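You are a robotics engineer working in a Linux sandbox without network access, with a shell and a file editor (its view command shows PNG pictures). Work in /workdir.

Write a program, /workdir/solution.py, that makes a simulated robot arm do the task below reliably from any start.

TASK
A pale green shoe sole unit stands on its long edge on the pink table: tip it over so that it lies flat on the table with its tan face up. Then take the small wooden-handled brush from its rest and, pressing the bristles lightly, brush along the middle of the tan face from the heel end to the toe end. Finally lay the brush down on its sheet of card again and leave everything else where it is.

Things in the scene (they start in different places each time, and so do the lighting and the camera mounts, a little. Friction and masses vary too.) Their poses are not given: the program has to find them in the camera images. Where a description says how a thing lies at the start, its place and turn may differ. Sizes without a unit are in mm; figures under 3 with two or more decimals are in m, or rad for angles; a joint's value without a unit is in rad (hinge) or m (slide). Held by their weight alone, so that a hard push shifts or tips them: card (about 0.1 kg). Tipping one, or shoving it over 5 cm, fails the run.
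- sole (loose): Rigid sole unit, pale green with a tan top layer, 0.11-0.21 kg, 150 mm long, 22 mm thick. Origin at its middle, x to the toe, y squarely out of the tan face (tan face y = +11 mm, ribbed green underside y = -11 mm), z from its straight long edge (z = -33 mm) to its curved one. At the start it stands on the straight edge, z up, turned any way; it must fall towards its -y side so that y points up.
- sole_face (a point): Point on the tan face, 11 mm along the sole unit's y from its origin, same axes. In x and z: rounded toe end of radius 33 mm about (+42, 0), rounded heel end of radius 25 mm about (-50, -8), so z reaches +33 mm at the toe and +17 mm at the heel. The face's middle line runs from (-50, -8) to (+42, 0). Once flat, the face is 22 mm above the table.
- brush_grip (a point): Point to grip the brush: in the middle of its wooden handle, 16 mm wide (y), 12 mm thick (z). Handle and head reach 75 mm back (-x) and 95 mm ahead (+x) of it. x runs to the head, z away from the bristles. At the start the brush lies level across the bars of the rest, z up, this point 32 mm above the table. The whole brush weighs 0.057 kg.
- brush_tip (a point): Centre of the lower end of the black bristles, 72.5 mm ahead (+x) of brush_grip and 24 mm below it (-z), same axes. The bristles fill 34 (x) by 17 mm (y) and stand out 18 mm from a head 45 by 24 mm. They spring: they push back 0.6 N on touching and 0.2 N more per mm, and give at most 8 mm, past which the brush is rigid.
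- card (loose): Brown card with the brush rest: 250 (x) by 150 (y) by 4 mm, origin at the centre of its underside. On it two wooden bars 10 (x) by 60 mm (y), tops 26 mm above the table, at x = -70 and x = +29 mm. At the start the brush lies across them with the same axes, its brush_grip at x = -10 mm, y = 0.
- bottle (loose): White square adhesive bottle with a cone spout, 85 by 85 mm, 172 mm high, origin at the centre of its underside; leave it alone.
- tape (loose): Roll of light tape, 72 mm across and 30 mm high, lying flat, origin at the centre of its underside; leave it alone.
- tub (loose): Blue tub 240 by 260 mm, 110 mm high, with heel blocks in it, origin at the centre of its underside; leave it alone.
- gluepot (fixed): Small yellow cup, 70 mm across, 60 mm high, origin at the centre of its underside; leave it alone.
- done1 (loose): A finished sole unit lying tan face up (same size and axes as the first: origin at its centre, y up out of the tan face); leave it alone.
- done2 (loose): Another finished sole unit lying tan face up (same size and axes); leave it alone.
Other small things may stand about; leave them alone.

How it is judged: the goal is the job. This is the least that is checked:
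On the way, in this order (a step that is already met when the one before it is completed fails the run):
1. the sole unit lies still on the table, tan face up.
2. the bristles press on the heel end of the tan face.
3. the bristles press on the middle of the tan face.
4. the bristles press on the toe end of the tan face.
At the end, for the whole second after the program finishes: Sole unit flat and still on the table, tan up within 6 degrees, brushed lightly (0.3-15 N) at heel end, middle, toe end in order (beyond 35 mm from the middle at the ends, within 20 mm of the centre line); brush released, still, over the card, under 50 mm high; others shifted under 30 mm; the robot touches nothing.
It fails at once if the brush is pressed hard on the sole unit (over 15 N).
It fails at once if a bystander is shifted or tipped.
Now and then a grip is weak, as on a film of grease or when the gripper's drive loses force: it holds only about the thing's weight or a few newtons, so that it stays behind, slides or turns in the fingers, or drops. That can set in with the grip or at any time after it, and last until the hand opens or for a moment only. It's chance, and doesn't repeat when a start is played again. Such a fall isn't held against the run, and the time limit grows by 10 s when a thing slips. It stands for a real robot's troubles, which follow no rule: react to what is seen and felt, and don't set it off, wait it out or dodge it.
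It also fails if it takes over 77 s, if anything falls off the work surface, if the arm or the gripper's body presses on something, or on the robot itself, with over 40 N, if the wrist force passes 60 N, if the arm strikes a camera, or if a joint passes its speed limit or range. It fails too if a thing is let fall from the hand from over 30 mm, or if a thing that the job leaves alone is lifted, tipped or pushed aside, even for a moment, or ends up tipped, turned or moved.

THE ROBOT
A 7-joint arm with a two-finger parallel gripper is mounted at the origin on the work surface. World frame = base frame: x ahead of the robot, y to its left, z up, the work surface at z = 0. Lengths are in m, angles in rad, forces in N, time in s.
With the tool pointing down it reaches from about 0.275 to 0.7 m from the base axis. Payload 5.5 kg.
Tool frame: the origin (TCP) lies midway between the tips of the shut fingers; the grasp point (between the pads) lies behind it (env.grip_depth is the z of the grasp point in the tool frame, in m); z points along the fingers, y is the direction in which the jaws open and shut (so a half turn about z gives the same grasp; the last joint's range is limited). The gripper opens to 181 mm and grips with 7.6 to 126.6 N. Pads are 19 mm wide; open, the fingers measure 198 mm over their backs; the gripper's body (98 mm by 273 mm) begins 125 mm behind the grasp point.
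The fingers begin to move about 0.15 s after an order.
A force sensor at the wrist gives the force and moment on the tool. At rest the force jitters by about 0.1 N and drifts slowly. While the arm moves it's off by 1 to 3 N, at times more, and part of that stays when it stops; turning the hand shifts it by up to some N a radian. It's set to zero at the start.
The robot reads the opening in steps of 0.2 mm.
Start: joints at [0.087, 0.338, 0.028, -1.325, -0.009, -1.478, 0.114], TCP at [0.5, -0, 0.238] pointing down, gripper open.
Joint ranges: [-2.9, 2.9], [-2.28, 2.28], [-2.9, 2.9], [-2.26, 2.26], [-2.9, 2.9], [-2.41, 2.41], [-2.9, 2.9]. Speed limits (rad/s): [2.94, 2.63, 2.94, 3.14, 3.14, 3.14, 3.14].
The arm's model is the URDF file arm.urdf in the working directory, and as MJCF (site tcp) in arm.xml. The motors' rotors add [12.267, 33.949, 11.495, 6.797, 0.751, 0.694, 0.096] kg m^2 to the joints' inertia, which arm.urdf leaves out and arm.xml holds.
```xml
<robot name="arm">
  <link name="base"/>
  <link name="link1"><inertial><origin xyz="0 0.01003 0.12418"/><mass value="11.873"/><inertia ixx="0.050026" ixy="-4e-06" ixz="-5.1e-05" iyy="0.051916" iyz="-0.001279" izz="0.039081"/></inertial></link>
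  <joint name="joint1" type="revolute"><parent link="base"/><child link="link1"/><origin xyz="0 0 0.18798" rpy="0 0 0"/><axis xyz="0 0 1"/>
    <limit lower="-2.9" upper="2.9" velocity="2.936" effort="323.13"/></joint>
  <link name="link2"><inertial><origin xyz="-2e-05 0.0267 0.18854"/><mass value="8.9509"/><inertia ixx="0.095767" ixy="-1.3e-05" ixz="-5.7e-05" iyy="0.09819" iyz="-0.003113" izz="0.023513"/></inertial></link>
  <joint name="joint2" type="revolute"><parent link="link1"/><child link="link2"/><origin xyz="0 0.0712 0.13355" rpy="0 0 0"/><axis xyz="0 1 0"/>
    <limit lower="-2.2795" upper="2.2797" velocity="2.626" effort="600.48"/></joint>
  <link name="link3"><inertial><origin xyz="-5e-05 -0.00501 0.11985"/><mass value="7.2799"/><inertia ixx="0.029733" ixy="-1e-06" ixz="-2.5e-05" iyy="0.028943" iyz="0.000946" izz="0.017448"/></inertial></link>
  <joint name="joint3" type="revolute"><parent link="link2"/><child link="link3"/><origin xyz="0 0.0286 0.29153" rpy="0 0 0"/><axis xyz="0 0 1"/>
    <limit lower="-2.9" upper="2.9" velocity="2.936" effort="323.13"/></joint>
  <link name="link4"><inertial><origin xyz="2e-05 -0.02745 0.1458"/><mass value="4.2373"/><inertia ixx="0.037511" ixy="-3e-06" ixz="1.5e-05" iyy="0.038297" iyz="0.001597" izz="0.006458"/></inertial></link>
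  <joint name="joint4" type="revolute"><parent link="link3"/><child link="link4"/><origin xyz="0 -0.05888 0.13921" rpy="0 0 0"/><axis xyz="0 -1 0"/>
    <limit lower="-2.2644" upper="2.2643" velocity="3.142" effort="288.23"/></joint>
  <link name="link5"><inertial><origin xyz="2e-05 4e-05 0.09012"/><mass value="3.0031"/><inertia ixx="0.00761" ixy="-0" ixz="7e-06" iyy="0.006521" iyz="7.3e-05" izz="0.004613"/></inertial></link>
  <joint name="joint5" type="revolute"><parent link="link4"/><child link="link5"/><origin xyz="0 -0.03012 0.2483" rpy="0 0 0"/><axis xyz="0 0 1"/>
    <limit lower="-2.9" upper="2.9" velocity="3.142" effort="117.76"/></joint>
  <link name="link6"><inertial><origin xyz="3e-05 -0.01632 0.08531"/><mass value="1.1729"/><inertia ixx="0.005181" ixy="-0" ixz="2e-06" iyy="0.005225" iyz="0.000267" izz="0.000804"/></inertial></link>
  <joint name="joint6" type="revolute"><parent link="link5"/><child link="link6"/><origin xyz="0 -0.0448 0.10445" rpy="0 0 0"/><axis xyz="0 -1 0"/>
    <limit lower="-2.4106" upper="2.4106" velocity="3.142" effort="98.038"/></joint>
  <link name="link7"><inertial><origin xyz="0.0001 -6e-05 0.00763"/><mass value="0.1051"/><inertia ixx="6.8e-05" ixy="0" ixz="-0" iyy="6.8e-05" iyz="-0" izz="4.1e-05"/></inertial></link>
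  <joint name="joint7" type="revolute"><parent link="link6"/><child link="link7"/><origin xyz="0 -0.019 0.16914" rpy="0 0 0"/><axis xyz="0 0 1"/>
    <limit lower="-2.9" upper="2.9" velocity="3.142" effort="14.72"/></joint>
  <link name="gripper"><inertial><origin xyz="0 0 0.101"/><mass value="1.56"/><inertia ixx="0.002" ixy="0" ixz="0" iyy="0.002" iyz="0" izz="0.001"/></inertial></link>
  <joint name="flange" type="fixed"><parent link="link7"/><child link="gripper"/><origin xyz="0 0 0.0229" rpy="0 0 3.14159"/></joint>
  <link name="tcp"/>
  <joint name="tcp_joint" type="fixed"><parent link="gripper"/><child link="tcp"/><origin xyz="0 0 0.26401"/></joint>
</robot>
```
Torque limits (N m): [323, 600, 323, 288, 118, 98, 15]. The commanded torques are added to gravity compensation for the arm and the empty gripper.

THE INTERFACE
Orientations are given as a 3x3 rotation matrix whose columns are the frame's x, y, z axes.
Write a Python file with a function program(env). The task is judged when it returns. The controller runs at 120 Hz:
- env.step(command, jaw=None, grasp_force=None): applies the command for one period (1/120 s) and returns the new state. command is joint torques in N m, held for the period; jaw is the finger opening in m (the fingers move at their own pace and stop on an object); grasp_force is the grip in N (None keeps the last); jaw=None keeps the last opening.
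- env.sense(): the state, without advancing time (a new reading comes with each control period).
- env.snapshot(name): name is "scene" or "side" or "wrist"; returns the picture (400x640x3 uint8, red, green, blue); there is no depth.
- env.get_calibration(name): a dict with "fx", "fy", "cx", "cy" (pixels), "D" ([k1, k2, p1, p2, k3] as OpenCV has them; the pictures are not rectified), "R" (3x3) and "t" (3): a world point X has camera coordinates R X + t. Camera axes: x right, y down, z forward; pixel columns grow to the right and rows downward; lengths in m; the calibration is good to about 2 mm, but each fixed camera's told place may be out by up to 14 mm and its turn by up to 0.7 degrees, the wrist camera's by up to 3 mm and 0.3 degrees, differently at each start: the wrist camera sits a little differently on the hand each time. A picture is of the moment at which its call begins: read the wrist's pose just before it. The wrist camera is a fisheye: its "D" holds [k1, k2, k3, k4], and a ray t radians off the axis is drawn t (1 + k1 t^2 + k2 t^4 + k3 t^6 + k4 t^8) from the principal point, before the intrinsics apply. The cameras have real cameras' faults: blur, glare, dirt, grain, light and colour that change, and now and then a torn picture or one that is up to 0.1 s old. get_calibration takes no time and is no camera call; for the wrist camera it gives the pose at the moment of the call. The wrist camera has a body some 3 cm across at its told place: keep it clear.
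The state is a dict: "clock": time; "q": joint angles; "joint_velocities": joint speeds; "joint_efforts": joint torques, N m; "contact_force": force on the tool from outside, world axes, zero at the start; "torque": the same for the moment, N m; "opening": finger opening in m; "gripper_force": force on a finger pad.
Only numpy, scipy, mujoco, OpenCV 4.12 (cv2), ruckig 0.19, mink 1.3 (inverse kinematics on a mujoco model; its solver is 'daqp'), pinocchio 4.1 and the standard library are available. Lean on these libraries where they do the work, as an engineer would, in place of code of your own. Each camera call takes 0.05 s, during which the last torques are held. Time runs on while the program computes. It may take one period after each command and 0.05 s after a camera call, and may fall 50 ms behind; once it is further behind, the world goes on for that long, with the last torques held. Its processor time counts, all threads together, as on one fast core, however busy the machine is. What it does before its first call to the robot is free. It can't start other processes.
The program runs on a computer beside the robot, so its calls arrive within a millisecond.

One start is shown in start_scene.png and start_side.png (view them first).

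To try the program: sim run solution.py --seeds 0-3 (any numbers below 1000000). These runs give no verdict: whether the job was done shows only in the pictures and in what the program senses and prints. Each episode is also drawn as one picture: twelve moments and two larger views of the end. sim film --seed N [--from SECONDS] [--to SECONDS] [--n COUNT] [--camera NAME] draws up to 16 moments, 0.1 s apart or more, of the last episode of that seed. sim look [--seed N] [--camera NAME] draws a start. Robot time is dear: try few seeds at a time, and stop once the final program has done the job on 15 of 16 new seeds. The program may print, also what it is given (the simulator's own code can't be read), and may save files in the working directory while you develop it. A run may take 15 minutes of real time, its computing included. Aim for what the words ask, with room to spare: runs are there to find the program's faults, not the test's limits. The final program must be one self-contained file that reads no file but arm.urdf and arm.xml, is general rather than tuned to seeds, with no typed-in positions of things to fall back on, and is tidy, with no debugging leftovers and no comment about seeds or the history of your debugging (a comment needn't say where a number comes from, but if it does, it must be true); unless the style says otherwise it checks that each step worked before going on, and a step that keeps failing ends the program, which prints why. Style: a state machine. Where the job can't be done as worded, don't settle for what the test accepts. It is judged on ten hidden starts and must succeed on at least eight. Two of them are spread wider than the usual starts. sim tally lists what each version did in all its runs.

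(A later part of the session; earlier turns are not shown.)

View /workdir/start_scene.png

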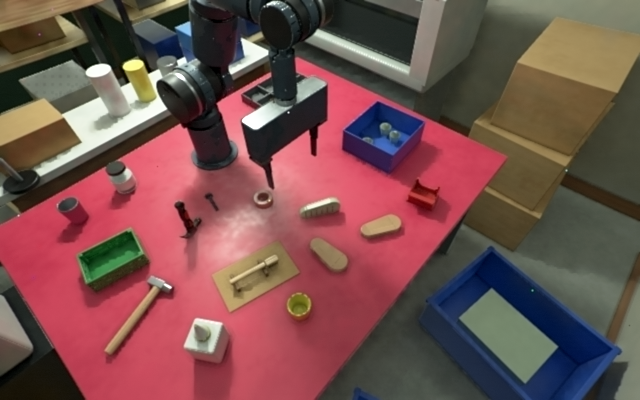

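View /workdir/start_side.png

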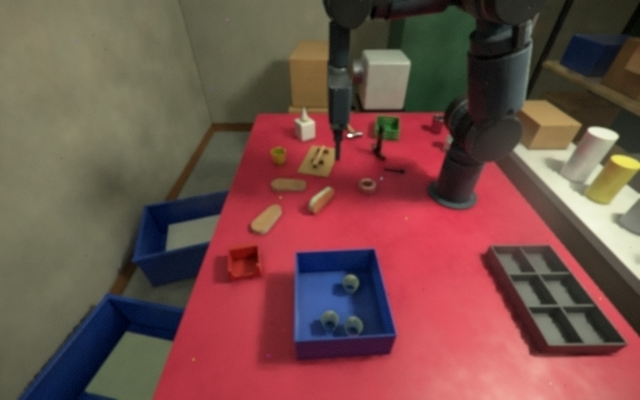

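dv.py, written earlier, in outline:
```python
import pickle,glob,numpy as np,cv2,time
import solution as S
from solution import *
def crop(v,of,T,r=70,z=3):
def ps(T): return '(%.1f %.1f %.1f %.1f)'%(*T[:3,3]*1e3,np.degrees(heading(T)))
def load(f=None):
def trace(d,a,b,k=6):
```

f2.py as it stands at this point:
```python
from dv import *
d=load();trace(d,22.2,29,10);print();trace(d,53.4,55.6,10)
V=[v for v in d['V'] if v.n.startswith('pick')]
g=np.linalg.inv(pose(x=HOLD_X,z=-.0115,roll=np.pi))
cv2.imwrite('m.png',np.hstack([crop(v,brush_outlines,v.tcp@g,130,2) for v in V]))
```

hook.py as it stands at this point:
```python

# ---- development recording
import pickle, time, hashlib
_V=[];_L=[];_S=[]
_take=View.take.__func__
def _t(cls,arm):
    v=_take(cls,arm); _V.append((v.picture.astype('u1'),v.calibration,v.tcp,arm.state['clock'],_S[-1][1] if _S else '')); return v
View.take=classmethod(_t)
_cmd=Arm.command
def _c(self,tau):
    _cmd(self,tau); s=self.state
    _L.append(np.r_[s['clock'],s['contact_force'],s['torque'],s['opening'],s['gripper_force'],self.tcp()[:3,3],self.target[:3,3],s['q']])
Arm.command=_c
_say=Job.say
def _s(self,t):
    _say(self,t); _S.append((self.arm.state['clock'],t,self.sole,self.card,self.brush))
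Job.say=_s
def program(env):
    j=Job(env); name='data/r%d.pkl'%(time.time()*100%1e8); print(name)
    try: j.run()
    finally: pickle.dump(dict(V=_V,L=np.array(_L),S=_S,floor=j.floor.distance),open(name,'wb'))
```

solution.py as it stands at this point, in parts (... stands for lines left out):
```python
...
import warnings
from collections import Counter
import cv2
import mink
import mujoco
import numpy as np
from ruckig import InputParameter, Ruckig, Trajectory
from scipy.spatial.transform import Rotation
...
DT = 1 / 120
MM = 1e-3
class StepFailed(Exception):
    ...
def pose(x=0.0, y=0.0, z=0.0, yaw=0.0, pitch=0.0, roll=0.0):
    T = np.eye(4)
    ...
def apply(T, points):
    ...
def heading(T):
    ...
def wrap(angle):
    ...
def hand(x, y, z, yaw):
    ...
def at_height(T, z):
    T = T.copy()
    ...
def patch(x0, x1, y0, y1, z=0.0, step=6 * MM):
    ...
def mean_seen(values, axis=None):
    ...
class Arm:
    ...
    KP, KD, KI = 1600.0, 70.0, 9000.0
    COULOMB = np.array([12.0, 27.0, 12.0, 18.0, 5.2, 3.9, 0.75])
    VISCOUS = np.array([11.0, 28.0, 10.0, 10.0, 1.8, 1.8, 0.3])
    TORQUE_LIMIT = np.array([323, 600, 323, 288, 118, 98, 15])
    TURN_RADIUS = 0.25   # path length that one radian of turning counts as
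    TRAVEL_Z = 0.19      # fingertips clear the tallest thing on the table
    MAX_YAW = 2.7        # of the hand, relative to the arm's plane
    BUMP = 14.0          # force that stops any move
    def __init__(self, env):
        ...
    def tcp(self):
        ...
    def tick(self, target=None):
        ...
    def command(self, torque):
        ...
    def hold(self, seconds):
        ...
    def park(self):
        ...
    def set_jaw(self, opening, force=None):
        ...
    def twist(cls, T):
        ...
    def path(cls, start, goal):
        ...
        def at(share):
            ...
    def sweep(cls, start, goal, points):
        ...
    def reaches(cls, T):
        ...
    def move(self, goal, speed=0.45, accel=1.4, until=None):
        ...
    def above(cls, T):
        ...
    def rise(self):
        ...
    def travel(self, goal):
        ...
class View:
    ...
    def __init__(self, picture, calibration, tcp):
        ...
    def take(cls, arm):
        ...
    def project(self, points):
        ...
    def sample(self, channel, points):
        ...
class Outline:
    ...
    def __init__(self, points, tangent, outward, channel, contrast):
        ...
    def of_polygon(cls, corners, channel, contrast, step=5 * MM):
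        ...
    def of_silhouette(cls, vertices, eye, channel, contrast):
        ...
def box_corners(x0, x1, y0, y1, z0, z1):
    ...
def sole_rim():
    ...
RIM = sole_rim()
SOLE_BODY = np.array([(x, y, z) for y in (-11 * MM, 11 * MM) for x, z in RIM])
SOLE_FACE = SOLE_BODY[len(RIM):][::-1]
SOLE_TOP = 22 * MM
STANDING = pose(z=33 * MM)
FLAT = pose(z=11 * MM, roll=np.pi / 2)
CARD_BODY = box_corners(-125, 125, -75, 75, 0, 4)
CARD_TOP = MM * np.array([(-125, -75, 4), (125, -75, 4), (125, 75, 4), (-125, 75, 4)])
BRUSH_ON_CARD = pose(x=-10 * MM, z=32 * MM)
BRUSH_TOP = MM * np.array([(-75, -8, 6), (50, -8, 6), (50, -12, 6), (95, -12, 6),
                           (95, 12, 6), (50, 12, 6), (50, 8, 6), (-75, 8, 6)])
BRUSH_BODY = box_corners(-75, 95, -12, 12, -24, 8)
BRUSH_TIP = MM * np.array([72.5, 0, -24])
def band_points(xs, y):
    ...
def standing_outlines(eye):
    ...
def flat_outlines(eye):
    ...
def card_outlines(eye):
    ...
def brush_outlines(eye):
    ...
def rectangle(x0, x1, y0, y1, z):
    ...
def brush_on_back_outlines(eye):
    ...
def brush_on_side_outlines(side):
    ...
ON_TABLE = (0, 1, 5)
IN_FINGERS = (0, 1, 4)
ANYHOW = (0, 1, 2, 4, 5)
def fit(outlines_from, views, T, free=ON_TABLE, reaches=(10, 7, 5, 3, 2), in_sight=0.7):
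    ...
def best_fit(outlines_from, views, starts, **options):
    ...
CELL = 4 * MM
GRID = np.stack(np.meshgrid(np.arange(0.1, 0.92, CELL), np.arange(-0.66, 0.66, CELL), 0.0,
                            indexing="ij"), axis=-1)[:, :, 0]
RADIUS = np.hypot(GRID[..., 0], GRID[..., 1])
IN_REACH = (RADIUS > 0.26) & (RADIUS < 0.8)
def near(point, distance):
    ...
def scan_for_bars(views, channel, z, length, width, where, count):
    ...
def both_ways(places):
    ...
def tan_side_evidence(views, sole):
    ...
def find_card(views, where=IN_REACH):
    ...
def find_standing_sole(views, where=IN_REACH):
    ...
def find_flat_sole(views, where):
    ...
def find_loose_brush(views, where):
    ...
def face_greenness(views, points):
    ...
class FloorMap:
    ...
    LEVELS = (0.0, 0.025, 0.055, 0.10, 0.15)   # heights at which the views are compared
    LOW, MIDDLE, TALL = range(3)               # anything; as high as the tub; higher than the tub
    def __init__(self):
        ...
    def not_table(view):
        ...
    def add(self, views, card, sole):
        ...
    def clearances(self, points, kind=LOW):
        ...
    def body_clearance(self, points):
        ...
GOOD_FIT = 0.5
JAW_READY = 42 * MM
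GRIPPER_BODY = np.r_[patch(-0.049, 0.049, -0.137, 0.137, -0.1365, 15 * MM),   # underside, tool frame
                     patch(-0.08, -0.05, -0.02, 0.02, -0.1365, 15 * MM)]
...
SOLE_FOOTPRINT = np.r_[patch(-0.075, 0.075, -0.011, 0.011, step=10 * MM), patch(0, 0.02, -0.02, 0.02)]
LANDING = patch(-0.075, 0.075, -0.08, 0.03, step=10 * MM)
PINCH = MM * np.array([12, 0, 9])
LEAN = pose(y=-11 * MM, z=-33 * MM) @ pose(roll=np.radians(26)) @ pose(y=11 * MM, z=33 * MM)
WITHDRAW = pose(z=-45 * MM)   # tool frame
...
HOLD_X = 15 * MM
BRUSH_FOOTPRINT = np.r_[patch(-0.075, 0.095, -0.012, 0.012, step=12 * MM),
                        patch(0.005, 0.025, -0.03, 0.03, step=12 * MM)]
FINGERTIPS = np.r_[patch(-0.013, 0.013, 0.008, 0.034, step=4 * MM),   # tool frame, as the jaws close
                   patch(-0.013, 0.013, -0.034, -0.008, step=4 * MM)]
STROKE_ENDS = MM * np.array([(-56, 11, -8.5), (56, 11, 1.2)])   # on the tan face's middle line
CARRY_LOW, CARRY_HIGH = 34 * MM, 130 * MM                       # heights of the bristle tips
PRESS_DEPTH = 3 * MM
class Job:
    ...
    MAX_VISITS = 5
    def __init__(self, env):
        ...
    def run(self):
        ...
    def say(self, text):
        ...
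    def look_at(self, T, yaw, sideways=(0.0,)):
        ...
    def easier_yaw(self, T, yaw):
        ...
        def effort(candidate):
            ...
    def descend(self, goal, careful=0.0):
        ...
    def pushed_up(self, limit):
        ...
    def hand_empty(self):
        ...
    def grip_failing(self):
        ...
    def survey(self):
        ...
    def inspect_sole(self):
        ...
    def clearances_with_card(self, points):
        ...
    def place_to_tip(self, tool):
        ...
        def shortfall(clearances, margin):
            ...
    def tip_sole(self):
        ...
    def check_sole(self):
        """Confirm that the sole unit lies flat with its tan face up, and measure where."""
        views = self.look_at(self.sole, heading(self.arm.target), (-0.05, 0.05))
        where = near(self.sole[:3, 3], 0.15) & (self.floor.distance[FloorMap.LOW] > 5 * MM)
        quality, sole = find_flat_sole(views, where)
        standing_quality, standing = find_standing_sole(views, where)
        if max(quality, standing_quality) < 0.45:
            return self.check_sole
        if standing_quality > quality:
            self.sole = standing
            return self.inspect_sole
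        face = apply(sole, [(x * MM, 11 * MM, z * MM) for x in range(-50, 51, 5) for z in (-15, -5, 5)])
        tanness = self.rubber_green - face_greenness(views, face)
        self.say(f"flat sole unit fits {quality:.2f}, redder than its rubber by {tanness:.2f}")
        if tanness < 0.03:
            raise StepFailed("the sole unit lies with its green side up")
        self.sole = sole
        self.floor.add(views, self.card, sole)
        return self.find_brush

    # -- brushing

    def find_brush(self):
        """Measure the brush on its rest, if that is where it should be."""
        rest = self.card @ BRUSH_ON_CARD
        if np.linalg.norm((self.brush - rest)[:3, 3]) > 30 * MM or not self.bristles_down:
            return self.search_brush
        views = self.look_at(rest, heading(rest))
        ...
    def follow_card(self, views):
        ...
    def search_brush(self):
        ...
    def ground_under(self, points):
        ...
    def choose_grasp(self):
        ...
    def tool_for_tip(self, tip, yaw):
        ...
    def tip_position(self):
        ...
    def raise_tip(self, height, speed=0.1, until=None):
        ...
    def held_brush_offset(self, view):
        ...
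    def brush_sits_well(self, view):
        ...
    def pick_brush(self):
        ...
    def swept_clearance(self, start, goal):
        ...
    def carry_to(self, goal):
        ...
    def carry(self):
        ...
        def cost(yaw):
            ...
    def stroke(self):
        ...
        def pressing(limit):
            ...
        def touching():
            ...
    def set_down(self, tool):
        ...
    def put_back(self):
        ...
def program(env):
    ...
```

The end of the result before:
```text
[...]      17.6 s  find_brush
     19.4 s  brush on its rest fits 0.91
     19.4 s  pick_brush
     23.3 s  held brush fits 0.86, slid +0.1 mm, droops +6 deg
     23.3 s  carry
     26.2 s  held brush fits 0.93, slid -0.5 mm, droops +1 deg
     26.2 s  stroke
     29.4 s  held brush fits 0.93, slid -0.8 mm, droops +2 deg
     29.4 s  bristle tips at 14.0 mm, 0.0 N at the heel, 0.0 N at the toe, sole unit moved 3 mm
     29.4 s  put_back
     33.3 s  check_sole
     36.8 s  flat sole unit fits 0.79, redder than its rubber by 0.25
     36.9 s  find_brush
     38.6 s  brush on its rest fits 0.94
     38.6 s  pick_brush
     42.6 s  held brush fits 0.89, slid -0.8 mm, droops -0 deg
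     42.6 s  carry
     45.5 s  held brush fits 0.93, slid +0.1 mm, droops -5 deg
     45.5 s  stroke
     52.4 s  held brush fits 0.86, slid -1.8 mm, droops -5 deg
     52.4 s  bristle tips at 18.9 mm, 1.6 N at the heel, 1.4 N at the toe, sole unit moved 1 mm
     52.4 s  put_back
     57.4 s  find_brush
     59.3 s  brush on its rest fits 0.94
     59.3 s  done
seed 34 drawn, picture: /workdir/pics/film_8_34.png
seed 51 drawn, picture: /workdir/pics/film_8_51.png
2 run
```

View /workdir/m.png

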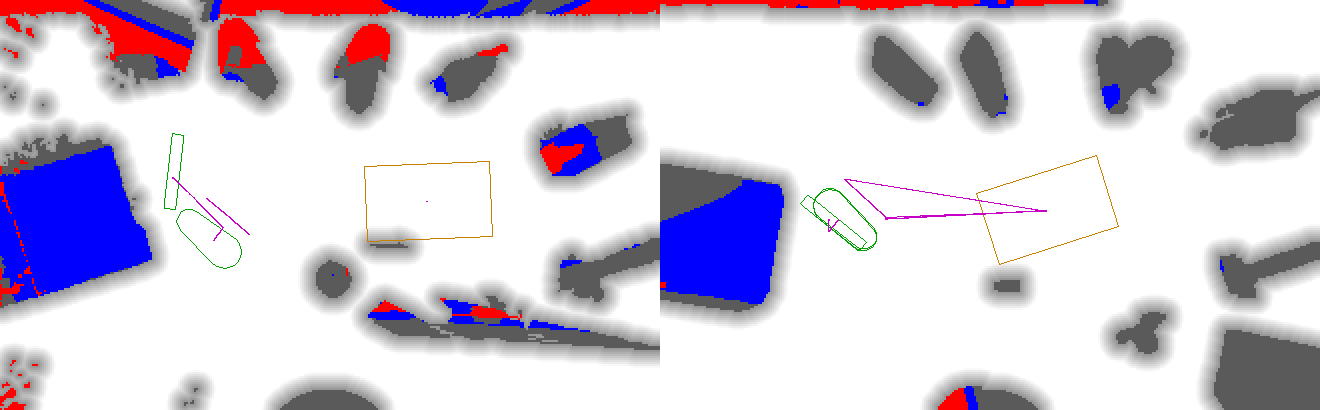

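```bash
cd /workdir; sed -i "s|name='data/r%d.pkl'%(time.time()\*100%1e8)|name='data/r%d_%d.pkl'%(time.time()*100%1e8,int(abs(j.arm.state['q'][0])*1e8)%9973)|" hook.py; cat > f2.py <<'E'
from dv import *
import sys
d=load();V=d['V'];trace(d,26,29.4,14)
print([ps(s[2]) for s in d['S'] if s[1]=='find_brush'])
ims=[]
for v in V[:6]:
    m=FloorMap.not_table(v); im=v.picture[...,::-1].copy(); im[m==1]=im[m==1]//2+np.uint8([0,127,0]); im[np.isnan(m)]//=3; ims.append(im[:290])
ims+=[v.picture[:290,:,::-1] for v in V if 25<v.t<30]
cv2.imwrite('m.png',np.vstack([np.hstack(ims[i:i+2]) for i in (0,2,4,6)]))
E
python3 f2.py; sim film --seed 51 --from 11 --to 16 --n 12
```

View /workdir/m.png

View /workdir/pics/film_8_51.png

```text
26.06 F [ 0.21 -0.11 -0.59] M [0.    0.004 0.005] op 15.8 gf 15.7 [479.9 207.4  46.5] [-0.1  0.3 -0. ]
26.27 F [ 0.26 -0.04 -0.55] M [-0.005  0.006  0.006] op 15.8 gf 15.7 [479.9 207.4  46.5] [-0.2  0.3 -0. ]
26.40 F [ 0.24 -0.01 -0.57] M [-0.003  0.007  0.002] op 15.8 gf 15.7 [479.9 207.4  46.5] [-0.2  0.3 -0. ]
26.51 F [ 0.17 -0.05 -0.61] M [-0.     0.007  0.005] op 15.8 gf 15.7 [479.9 207.4  46.5] [-0.2  0.3 -0. ]
26.63 F [ 0.08 -0.1  -0.35] M [-0.005  0.001 -0.   ] op 15.8 gf 15.7 [479.8 207.4  46.3] [-0.2  0.3  0.1]
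26.75 F [ 0.09 -0.15 -0.53] M [-0.007 -0.002  0.003] op 15.8 gf 15.7 [479.8 207.3  45.2] [-0.3  0.2 -0. ]
26.86 F [ 0.45 -0.17 -0.52] M [ 0.004 -0.003  0.002] op 15.8 gf 15.7 [479.9 207.3  43.9] [-0.1  0.2 -0. ]
26.98 F [ 0.23 -0.27 -0.42] M [-0.003 -0.006  0.002] op 15.8 gf 15.7 [480.  207.2  42.5] [-0. -0.  0.]
27.10 F [ 0.57  0.12 -0.31] M [-0.005  0.006  0.002] op 15.8 gf 15.7 [480.  207.2  41.1] [-0.  0. -0.]
27.21 F [ 0.33 -0.1  -0.4 ] M [-0.008 -0.004  0.   ] op 15.8 gf 15.7 [479.9 207.2  39.7] [-0.  0. -0.]
27.33 F [ 0.25 -0.3  -0.32] M [-0.007  0.004  0.002] op 15.8 gf 15.7 [479.9 207.3  38.3] [-0.   0.1  0. ]
27.45 F [ 0.31 -0.13 -0.6 ] M [-0.009 -0.005  0.001] op 15.8 gf 15.7 [479.8 207.4  36.9] [-0.1  0.1 -0. ]
27.56 F [ 0.2   0.06 -0.05] M [-0.003 -0.012 -0.001] op 15.8 gf 15.7 [479.9 207.3  35.5] [ 0. -0.  0.]
27.68 F [ 0.36  0.23 -0.31] M [-0.008 -0.01   0.003] op 15.8 gf 15.7 [479.9 207.2  34.1] [ 0.1 -0.1  0. ]
27.80 F [ 0.08  0.25 -0.17] M [-0.016 -0.008 -0.001] op 15.8 gf 15.7 [479.9 207.2  32.7] [ 0.1 -0.1  0. ]
27.91 F [ 0.29  0.15 -0.19] M [-0.013 -0.005 -0.002] op 15.8 gf 15.7 [479.8 207.3  31.3] [ 0.  -0.1  0. ]
28.03 F [ 0.62 -0.04  0.1 ] M [-0.011 -0.007  0.002] op 15.8 gf 15.7 [479.8 207.4  29.9] [ 0. -0.  0.]
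28.15 F [ 0.27 -0.31  0.23] M [-0.015 -0.002  0.006] op 15.8 gf 15.7 [479.7 207.4  28.5] [ 0. -0. -0.]
28.26 F [ 0.21 -0.23 -0.23] M [-0.011 -0.005  0.003] op 15.8 gf 15.7 [479.7 207.5  27.3] [-0.  0. -0.]
28.38 F [ 0.26 -0.18 -0.23] M [-0.014  0.022  0.009] op 15.8 gf 15.7 [479.7 207.5  26.7] [0.  0.1 0.1]
28.50 F [ 0.19 -0.06 -0.08] M [-0.017  0.025  0.005] op 15.8 gf 15.7 [479.7 207.5  26.7] [0.1 0.1 0.1]
28.61 F [ 0.44  0.2  -0.93] M [-0.005  0.014  0.001] op 15.8 gf 15.7 [479.7 207.5  27.5] [ 0.   0.  -0.3]
28.73 F [ 0.2   0.29 -0.75] M [ 0.002 -0.001 -0.001] op 15.8 gf 15.7 [479.7 207.4  33.2] [ 0.1 -0.1 -0.2]
28.85 F [ 0.61 -0.12  0.18] M [0.002 0.006 0.003] op 15.8 gf 15.7 [479.8 207.2  41.1] [ 0.2 -0.3  0. ]
28.96 F [ 0.06  0.14 -0.08] M [ 0.006 -0.003  0.001] op 15.8 gf 15.7 [479.9 207.1  45.9] [ 0.2 -0.4  0.1]
29.08 F [-0.05  0.   -0.68] M [ 0.006  0.003 -0.003] op 15.8 gf 15.7 [479.9 207.1  46.5] [ 0.2 -0.4  0. ]
29.20 F [ 0.09  0.19 -0.68] M [0.005 0.006 0.001] op 15.8 gf 15.7 [479.9 207.1  46.5] [ 0.2 -0.4  0. ]
['(479.1 284.5 11.0 51.6)', '(482.1 284.2 11.0 52.6)', '(482.1 284.2 11.0 52.6)']
picture: /workdir/pics/part_4_51.png
```

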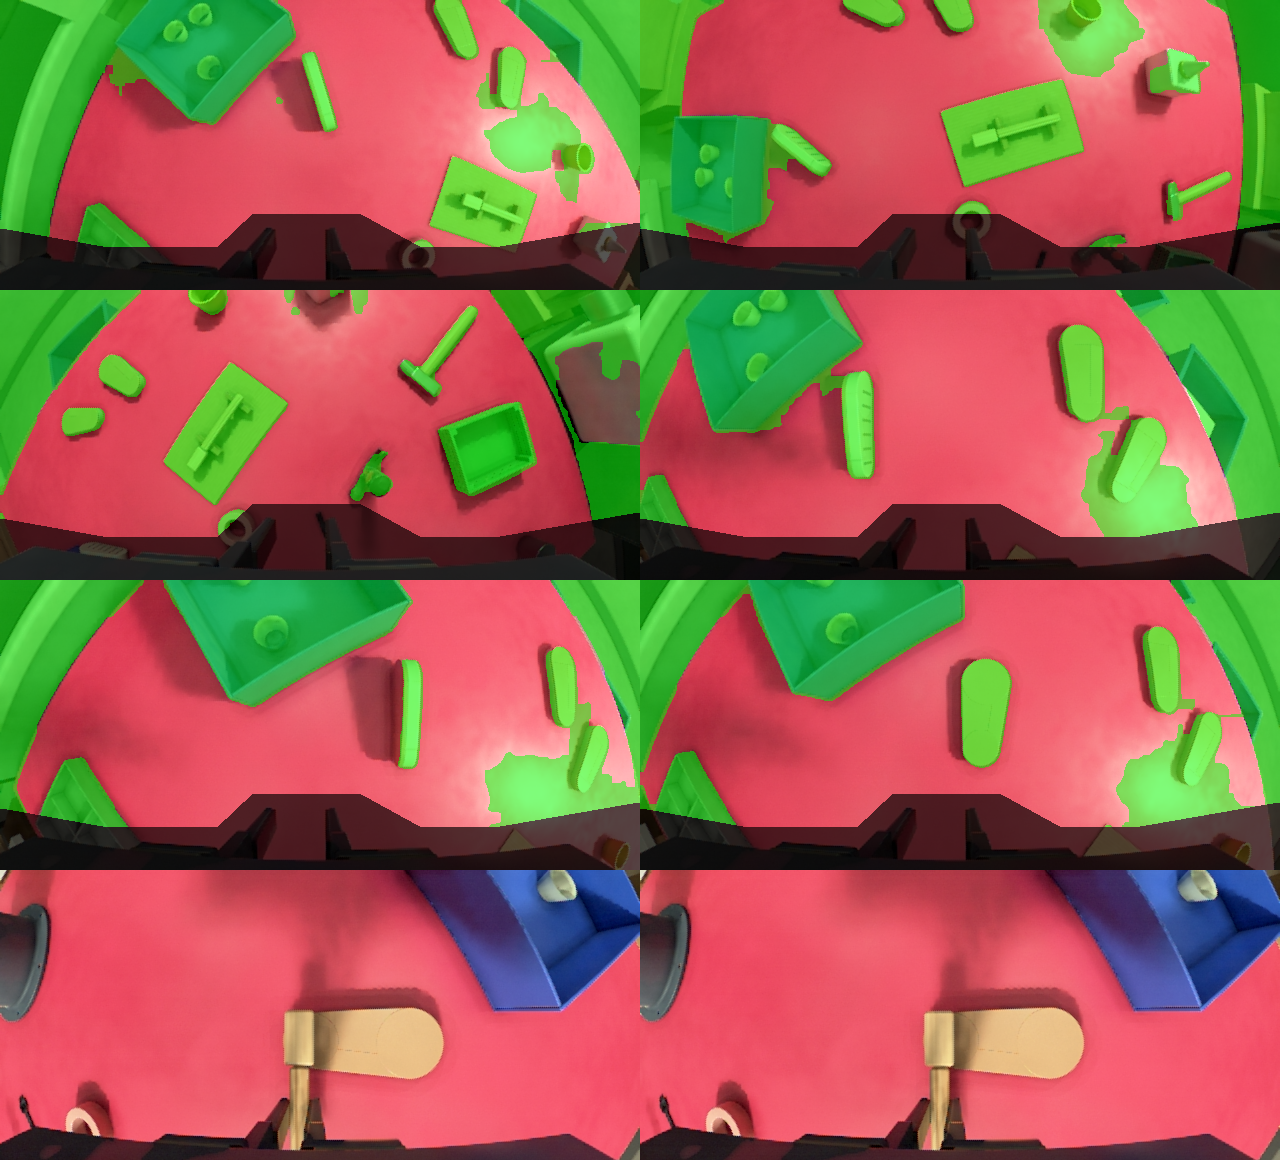

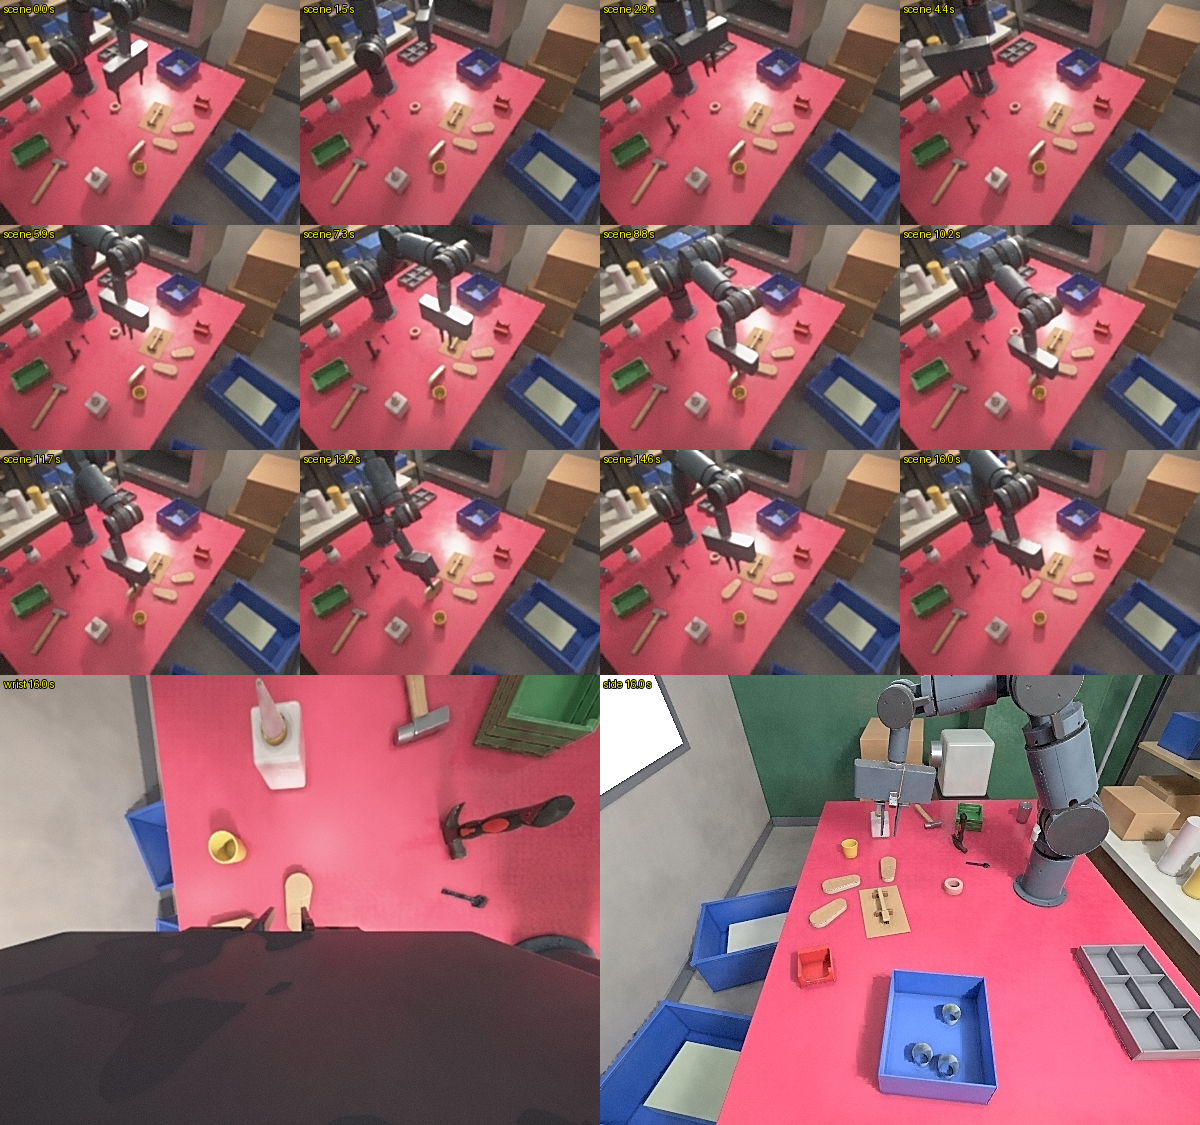

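```bash
cd /workdir; cat > f2.py <<'E'
from dv import *
s,l=pickle.load(open(glob.glob('data/p*')[0],'rb'))
ims=[]
for x in s[:2]:
    c=x['cal'];K=np.array([[c['fx'],0,c['cx']],[0,c['fy'],c['cy']],[0,0,1]])
    im=cv2.resize(x['im'][...,::-1],None,fx=4,fy=4,interpolation=2)
    for b in((.245,-.29),):
        P=np.array([(*b,z) for z in (0,.05,.1,.15,.2)])
        u=cv2.projectPoints(P,cv2.Rodrigues(c['R'])[0],c['t'],K,c['D'])[0][:,0]*4
        for p in u: cv2.circle(im,tuple(p.astype(int)),3,(0,255,0),-1)
    ims.append(cv2.getRectSubPix(im,(600,500),tuple(u[2])))
cv2.imwrite('m.png',np.hstack(ims))
for f in sorted(glob.glob('data/r*'))[-2:]:
    L=load(f)['L'];k=np.nonzero(abs(np.diff(L[::12,8]))>.6)[0]*12+12
    print([(round(L[i,0],1),round(L[i,8],1)) for i in k].__repr__().replace('np.float64',''))
E
python3 f2.py
```

View /workdir/m.png

```text
[((12.4), (25.0)), ((16.9), (0.1)), ((26.3), (25.0)), ((45.9), (0.0))]
[((10.8), (5.9)), ((11.0), (25.0)), ((13.6), (0.1)), ((22.0), (25.0)), ((25.6), (16.0)), ((30.0), (25.0)), ((31.8), (8.0)), ((33.0), (0.0)), ((41.3), (25.0)), ((55.3), (8.0)), ((57.1), (0.0))]
```

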